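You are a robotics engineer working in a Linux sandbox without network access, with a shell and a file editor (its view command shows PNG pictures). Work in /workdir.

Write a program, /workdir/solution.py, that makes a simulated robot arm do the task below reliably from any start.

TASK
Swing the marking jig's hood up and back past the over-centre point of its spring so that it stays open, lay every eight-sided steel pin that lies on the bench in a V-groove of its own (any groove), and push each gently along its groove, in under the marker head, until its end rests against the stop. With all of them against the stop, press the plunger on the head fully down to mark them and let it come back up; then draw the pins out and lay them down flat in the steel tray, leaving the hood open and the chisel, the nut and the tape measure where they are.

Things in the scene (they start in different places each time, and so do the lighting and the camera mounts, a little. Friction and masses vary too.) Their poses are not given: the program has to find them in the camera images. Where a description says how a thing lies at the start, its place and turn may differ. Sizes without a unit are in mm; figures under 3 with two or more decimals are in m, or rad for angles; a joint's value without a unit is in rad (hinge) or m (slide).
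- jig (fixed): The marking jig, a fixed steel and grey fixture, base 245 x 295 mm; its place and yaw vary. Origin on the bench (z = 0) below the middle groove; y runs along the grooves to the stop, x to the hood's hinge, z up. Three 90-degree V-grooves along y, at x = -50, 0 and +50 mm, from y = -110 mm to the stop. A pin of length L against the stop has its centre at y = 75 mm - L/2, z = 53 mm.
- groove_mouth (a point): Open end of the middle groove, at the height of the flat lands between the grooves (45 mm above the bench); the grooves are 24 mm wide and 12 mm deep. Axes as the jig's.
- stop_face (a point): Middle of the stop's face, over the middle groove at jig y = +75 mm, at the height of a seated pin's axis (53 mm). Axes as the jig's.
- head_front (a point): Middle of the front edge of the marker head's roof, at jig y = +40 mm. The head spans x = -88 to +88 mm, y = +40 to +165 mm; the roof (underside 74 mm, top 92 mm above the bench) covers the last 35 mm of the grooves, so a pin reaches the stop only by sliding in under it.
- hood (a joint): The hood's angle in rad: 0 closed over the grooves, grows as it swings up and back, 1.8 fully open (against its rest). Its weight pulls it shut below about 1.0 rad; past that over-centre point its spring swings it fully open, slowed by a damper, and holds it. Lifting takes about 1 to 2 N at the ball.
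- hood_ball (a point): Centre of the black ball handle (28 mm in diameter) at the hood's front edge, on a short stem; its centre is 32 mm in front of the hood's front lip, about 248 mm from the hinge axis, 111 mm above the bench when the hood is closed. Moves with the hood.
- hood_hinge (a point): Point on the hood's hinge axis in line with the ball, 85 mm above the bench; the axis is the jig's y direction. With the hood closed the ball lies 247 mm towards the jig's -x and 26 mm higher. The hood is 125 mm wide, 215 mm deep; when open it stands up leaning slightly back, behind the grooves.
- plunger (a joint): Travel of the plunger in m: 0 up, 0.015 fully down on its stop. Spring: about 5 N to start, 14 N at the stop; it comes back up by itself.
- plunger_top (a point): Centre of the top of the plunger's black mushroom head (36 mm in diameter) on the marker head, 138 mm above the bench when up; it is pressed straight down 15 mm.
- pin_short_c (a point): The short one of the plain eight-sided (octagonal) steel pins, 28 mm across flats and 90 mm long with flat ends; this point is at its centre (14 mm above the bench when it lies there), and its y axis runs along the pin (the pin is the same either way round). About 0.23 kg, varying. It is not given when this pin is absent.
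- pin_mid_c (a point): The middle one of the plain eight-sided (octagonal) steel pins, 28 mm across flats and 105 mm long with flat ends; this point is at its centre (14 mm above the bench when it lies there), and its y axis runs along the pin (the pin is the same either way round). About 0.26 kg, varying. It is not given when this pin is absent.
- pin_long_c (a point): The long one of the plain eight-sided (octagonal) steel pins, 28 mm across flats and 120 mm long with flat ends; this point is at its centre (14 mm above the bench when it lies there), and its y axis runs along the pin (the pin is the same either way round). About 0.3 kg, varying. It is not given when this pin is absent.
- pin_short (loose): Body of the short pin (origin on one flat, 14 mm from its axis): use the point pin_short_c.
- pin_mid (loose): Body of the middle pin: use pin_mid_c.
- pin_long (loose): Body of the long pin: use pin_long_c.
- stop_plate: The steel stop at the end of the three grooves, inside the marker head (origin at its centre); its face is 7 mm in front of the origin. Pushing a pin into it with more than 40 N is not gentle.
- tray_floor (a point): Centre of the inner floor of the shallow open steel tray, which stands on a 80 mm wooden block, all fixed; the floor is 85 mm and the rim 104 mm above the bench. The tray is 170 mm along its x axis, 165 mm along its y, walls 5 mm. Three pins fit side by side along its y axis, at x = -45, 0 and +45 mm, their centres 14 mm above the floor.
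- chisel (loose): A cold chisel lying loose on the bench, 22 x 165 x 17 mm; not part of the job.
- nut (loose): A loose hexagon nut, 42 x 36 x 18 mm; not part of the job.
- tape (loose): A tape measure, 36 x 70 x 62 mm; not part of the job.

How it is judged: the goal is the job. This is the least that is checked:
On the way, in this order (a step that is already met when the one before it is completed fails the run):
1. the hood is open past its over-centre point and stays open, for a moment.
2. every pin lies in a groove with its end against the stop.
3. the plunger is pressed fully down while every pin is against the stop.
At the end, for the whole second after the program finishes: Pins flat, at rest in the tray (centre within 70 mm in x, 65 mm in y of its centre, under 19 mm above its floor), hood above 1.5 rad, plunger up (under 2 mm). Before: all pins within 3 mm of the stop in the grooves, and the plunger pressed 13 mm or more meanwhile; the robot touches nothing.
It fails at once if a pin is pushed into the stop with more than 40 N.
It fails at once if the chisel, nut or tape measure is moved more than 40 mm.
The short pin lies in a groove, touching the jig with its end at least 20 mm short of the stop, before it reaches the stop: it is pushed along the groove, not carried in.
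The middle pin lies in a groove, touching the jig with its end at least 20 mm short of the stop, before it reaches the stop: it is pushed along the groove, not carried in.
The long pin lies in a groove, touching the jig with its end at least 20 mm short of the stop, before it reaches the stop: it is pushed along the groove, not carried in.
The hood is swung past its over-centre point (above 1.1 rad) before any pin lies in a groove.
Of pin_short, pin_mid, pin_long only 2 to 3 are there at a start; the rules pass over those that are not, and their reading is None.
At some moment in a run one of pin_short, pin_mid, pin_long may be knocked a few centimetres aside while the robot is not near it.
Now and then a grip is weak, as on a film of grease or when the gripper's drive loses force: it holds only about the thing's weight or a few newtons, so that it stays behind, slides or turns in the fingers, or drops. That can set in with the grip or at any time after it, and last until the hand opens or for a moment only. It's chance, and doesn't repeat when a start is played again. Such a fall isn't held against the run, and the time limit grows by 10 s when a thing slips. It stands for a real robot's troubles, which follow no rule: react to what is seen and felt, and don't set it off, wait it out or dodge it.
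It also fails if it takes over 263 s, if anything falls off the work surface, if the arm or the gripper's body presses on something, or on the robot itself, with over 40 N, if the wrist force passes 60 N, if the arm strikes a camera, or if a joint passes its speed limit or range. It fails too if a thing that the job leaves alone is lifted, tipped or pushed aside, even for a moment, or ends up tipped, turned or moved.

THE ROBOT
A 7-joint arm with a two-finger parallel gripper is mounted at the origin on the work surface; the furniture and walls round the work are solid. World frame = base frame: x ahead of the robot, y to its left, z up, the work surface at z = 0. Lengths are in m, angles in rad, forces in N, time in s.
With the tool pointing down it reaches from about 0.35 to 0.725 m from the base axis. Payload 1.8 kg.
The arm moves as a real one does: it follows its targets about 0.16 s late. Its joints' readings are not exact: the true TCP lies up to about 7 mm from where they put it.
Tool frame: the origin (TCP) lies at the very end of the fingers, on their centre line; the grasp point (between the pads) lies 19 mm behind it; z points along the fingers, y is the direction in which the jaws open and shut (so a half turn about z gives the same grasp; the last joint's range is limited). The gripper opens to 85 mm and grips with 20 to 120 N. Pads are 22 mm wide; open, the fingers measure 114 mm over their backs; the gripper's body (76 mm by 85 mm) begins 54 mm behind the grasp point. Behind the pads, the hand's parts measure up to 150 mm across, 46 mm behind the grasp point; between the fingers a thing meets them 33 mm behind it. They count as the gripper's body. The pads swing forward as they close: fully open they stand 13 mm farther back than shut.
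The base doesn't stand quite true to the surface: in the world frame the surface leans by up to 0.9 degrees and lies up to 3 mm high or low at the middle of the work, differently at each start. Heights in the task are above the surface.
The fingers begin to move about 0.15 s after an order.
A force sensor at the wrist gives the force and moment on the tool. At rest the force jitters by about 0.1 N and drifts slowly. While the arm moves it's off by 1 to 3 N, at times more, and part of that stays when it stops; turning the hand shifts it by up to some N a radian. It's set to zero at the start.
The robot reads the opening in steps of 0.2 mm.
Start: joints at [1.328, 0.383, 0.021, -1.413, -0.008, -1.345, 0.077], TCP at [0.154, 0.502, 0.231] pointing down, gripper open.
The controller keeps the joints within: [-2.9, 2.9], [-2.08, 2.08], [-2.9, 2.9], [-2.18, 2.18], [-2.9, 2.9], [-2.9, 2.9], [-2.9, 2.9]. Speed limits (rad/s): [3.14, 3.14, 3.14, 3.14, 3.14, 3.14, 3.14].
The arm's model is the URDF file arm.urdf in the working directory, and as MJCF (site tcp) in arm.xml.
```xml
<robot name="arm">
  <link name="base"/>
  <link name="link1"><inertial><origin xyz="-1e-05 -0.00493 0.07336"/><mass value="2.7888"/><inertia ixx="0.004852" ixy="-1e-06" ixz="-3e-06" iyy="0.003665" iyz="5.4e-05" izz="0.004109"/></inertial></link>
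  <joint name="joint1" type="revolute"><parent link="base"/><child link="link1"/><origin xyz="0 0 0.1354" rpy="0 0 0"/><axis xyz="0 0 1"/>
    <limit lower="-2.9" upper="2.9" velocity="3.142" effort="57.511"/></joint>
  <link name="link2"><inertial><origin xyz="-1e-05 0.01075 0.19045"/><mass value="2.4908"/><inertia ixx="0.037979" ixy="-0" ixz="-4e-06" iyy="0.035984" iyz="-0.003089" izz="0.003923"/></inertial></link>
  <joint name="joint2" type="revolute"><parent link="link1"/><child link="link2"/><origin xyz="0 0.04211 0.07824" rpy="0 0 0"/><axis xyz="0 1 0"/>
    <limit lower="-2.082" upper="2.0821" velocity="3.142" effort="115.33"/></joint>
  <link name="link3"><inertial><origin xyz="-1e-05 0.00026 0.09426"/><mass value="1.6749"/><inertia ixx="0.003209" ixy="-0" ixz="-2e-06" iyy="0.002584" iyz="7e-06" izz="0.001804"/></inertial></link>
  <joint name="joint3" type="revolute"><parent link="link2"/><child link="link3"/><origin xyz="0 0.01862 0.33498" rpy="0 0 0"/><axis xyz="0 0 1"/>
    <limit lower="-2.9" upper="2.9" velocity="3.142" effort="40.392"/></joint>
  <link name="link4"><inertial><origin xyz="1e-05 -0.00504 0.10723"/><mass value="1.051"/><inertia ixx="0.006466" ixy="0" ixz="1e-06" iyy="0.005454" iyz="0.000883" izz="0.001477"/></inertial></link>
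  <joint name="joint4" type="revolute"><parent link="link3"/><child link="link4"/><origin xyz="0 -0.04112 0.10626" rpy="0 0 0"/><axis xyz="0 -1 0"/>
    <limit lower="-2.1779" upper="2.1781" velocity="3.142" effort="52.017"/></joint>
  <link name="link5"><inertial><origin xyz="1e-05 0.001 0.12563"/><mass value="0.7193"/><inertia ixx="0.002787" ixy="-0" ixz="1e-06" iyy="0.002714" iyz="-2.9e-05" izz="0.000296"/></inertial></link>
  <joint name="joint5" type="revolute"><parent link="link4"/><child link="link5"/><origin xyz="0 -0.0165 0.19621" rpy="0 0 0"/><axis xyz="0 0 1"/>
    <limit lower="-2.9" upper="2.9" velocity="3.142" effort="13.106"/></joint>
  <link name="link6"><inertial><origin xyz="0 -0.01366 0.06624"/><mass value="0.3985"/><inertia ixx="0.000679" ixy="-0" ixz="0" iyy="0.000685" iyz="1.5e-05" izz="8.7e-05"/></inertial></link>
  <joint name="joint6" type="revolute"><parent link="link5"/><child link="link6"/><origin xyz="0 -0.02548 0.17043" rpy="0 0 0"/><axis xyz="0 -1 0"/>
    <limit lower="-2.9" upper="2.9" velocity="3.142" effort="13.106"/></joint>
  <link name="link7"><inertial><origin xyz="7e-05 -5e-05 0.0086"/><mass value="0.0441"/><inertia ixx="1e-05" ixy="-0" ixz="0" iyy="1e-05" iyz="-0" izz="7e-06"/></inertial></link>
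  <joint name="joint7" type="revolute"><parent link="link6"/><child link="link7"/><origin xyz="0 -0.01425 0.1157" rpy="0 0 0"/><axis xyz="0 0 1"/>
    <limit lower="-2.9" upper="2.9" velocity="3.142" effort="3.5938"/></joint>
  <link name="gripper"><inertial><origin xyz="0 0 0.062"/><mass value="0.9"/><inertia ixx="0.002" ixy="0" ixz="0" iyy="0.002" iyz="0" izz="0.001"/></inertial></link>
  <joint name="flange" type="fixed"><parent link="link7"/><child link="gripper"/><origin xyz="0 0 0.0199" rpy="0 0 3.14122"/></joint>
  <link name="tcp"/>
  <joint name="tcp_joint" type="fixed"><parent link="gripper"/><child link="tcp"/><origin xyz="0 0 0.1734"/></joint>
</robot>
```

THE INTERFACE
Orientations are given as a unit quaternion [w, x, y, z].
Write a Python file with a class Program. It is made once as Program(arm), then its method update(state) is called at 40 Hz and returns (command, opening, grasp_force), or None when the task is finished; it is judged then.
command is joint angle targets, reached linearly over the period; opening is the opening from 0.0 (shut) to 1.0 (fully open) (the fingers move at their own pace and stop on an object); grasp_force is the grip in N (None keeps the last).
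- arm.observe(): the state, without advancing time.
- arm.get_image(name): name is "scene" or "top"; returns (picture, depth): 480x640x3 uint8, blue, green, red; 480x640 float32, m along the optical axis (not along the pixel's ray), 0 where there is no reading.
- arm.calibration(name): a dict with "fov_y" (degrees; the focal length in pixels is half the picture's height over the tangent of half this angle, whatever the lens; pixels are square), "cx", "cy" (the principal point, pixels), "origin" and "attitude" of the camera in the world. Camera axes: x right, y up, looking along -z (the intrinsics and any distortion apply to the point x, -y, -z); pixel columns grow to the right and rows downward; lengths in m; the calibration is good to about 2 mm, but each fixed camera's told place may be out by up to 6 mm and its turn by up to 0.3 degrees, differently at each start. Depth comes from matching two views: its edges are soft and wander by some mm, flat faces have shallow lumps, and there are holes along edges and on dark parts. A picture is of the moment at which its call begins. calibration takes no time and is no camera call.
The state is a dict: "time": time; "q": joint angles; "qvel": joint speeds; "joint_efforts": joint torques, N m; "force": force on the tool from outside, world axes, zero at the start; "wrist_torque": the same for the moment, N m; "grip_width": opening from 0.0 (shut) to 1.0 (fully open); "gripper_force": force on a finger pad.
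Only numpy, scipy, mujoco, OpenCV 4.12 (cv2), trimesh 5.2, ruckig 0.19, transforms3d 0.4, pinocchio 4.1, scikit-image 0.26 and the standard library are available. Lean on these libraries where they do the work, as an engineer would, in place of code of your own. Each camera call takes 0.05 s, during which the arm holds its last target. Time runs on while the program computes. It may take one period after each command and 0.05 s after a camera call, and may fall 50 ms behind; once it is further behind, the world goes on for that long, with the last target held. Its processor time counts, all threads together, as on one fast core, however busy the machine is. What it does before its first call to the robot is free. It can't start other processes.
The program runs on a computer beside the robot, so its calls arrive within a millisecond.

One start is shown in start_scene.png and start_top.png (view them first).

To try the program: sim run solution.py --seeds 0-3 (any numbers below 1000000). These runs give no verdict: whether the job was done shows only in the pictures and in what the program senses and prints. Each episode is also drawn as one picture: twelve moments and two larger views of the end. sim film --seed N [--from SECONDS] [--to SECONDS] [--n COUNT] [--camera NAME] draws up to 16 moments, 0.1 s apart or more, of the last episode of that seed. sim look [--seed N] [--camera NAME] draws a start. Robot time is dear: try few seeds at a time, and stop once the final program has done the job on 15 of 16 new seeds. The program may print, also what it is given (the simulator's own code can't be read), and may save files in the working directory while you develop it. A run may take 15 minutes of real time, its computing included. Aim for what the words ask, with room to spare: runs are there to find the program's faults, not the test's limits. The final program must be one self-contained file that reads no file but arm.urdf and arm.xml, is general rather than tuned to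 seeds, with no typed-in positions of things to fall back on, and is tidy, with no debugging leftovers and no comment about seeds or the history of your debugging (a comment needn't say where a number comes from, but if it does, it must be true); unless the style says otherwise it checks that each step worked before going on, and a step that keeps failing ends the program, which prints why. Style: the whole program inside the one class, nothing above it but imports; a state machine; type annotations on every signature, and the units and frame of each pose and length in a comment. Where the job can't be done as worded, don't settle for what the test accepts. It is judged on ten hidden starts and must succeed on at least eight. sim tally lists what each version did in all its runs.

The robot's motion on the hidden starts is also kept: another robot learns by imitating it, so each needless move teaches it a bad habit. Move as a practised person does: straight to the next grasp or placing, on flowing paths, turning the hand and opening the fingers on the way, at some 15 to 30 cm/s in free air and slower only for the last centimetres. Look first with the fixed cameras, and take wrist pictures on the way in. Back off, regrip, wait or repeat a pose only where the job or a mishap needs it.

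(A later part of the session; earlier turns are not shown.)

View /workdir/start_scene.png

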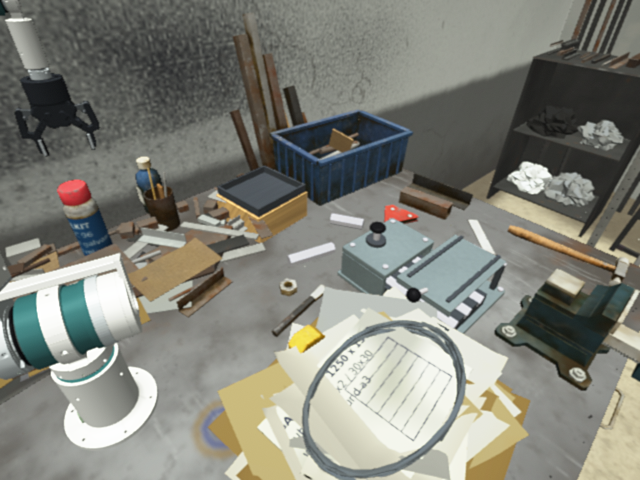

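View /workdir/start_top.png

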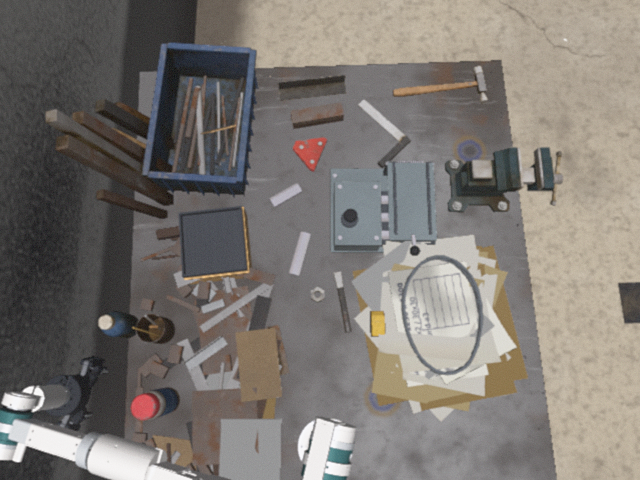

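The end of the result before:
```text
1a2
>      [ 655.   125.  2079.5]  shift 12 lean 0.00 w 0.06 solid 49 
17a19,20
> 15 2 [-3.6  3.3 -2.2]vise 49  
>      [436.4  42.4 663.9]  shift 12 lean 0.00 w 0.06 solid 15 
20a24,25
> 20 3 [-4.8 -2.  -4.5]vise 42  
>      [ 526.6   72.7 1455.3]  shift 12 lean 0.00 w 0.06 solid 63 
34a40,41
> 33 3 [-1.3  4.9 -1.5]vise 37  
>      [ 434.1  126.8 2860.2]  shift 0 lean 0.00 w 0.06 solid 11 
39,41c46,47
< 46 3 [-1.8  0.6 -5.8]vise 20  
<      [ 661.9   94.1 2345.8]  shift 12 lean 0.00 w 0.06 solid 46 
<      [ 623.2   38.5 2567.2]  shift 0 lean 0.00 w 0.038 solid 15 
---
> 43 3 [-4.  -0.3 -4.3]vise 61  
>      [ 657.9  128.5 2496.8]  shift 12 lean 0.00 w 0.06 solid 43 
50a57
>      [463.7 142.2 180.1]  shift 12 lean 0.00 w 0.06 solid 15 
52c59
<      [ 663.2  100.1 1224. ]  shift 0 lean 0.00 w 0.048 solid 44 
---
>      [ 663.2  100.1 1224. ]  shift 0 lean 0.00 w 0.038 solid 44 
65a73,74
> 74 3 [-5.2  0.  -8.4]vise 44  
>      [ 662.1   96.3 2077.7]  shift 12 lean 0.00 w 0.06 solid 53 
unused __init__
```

```bash
cd /workdir && time sim run solution.py --seeds 100-103
```

```text
seed 100: ran (52.08 s, 0.38 s of it while the program computed)
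  peaks (forces smoothed over 0.04 s; joint_speed as a share of its limit): {'wrist_N': 27.06, 'joint_speed': 0.43}
  printed:
    Done: 2 pins are marked and lie in the tray.
seed 101: ran (54.81 s, 0.38 s of it while the program computed)
  peaks (forces smoothed over 0.04 s; joint_speed as a share of its limit): {'wrist_N': 26.9, 'joint_speed': 0.41}
  printed:
    Done: 2 pins are marked and lie in the tray.
seed 102: ran (51.43 s, 0.31 s of it while the program computed)
  peaks (forces smoothed over 0.04 s; joint_speed as a share of its limit): {'wrist_N': 27.09, 'joint_speed': 0.47}
  printed:
    Done: 2 pins are marked and lie in the tray.
seed 103: ran (50.85 s, 0.33 s of it while the program computed)
  peaks (forces smoothed over 0.04 s; joint_speed as a share of its limit): {'wrist_N': 27.69, 'joint_speed': 0.6}
  printed:
    Done: 2 pins are marked and lie in the tray.
seed 100 drawn, picture: /workdir/pics/film_103_100.png
seed 101 drawn, picture: /workdir/pics/film_103_101.png
seed 102 drawn, picture: /workdir/pics/film_103_102.png
seed 103 drawn, picture: /workdir/pics/film_103_103.png
4 run

real	4m57.105s
user	0m0.071s
sys	0m0.031s
```

View /workdir/pics/film_103_100.png

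```bash
cd /workdir && cat > se.py <<'EOF'
import sys,subprocess,cv2,numpy as np
rows=[]
for s in sys.argv[1:]:
    r=[]
    for cam in('top','scene'):
        f=subprocess.run(['sim','film','--seed',s,'--n','2','--camera',cam],capture_output=True,text=True).stdout.split()[-1]
        m=cv2.imread(f); a,b=m[:,:600],m[:,600:]
        if cam=='top':
            d=np.clip(cv2.absdiff(a,b).astype(int)*4,0,255).astype(np.uint8)
            r+=[cv2.resize(cv2.convertScaleAbs(x[90:360,120:450],alpha=1.3),(495,405),interpolation=cv2.INTER_CUBIC) for x in(a,b,d)]
        else: r.append(cv2.resize(b,(540,405)))
    rows.append(np.hstack(r)); cv2.putText(rows[-1],s,(5,25),0,.9,(0,255,255),2)
cv2.imwrite('m.png',np.vstack(rows))
EOF
python se.py 100 101 102 103
```

View /workdir/m.png

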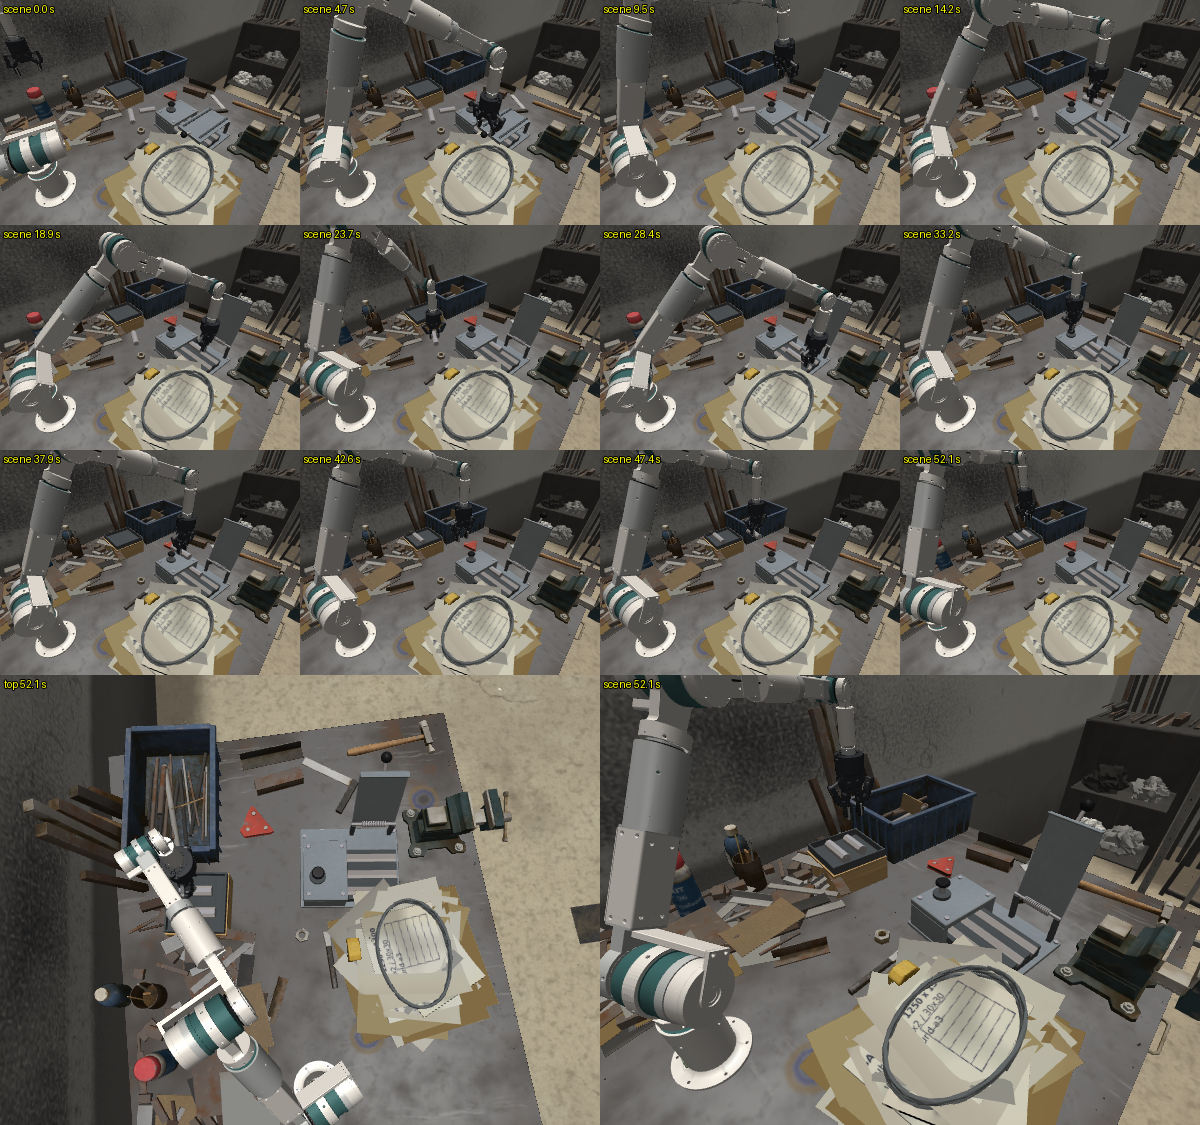

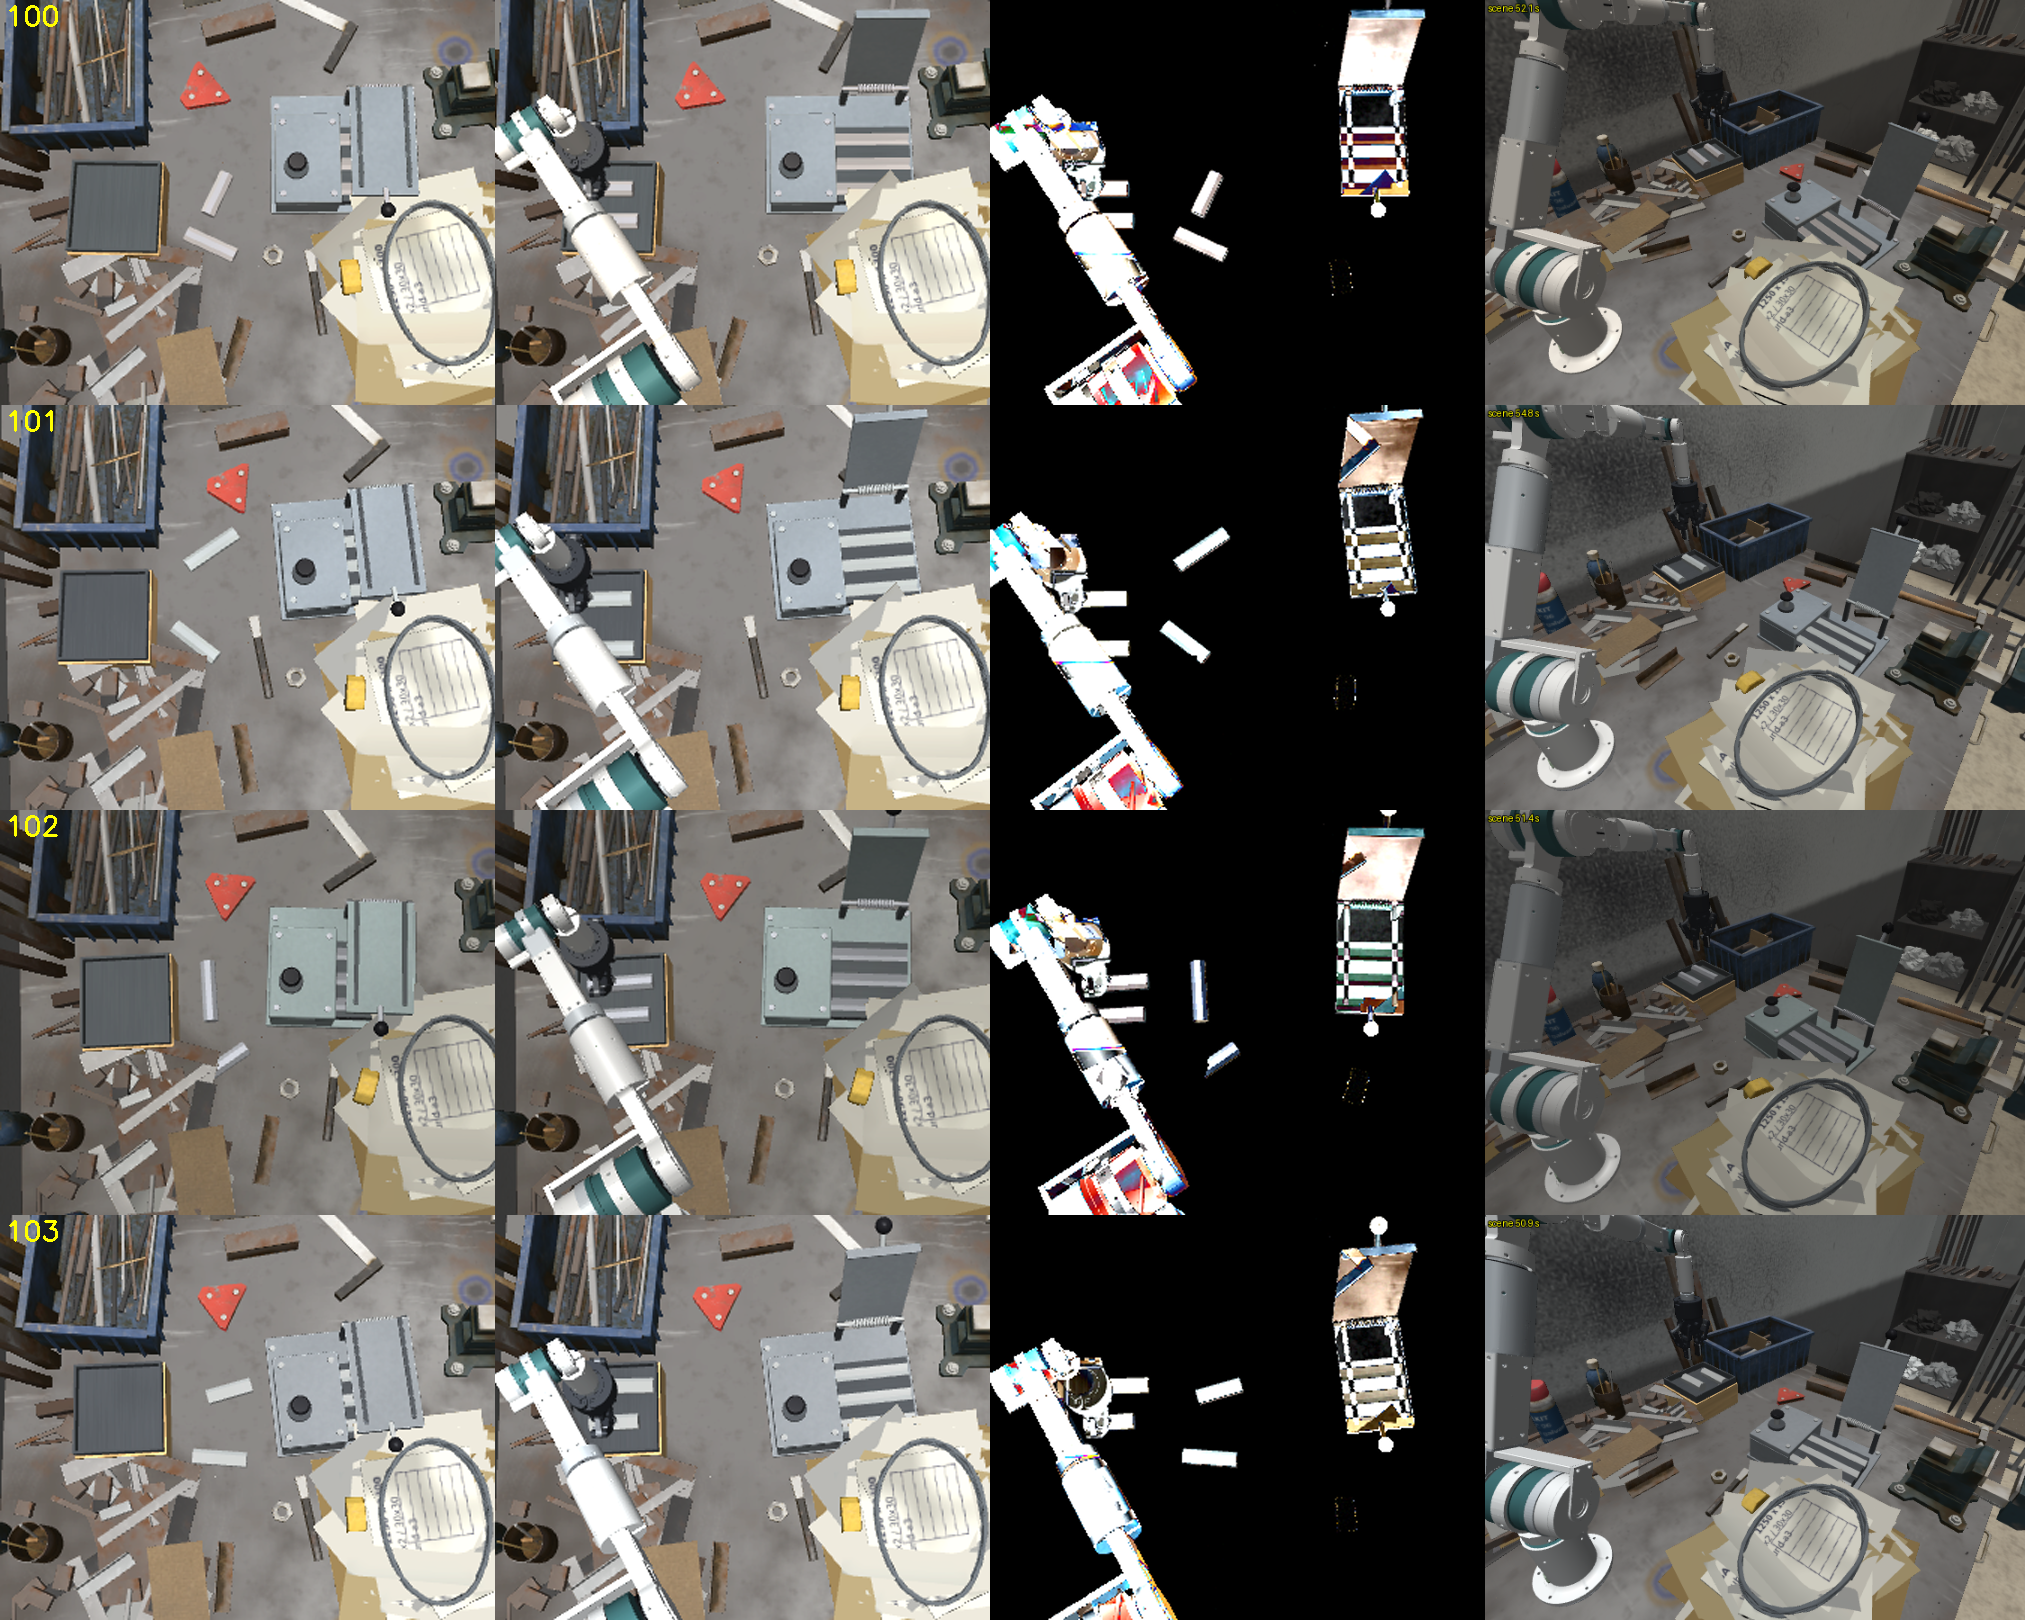

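```bash
cd /workdir && sim run solution.py --seeds 104-107 && python se.py 104 105 106 107
```

View /workdir/m.png

```text
seed 104: ran (52.64 s, 0.32 s of it while the program computed)
  peaks (forces smoothed over 0.04 s; joint_speed as a share of its limit): {'wrist_N': 26.34, 'joint_speed': 0.39}
  printed:
    Done: 2 pins are marked and lie in the tray.
seed 105: ran (51.0 s, 0.33 s of it while the program computed)
  peaks (forces smoothed over 0.04 s; joint_speed as a share of its limit): {'wrist_N': 25.58, 'joint_speed': 0.4}
  printed:
    Done: 2 pins are marked and lie in the tray.
seed 106: ran (52.82 s, 0.29 s of it while the program computed)
  peaks (forces smoothed over 0.04 s; joint_speed as a share of its limit): {'wrist_N': 24.76, 'joint_speed': 0.35}
  printed:
    Done: 2 pins are marked and lie in the tray.
seed 107: ran (70.77 s, 0.29 s of it while the program computed)
  peaks (forces smoothed over 0.04 s; joint_speed as a share of its limit): {'wrist_N': 25.34, 'joint_speed': 0.51}
  printed:
    Done: 3 pins are marked and lie in the tray.
seed 104 drawn, picture: /workdir/pics/film_107_104.png
seed 105 drawn, picture: /workdir/pics/film_107_105.png
seed 106 drawn, picture: /workdir/pics/film_107_106.png
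seed 107 drawn, picture: /workdir/pics/film_107_107.png
4 run
```

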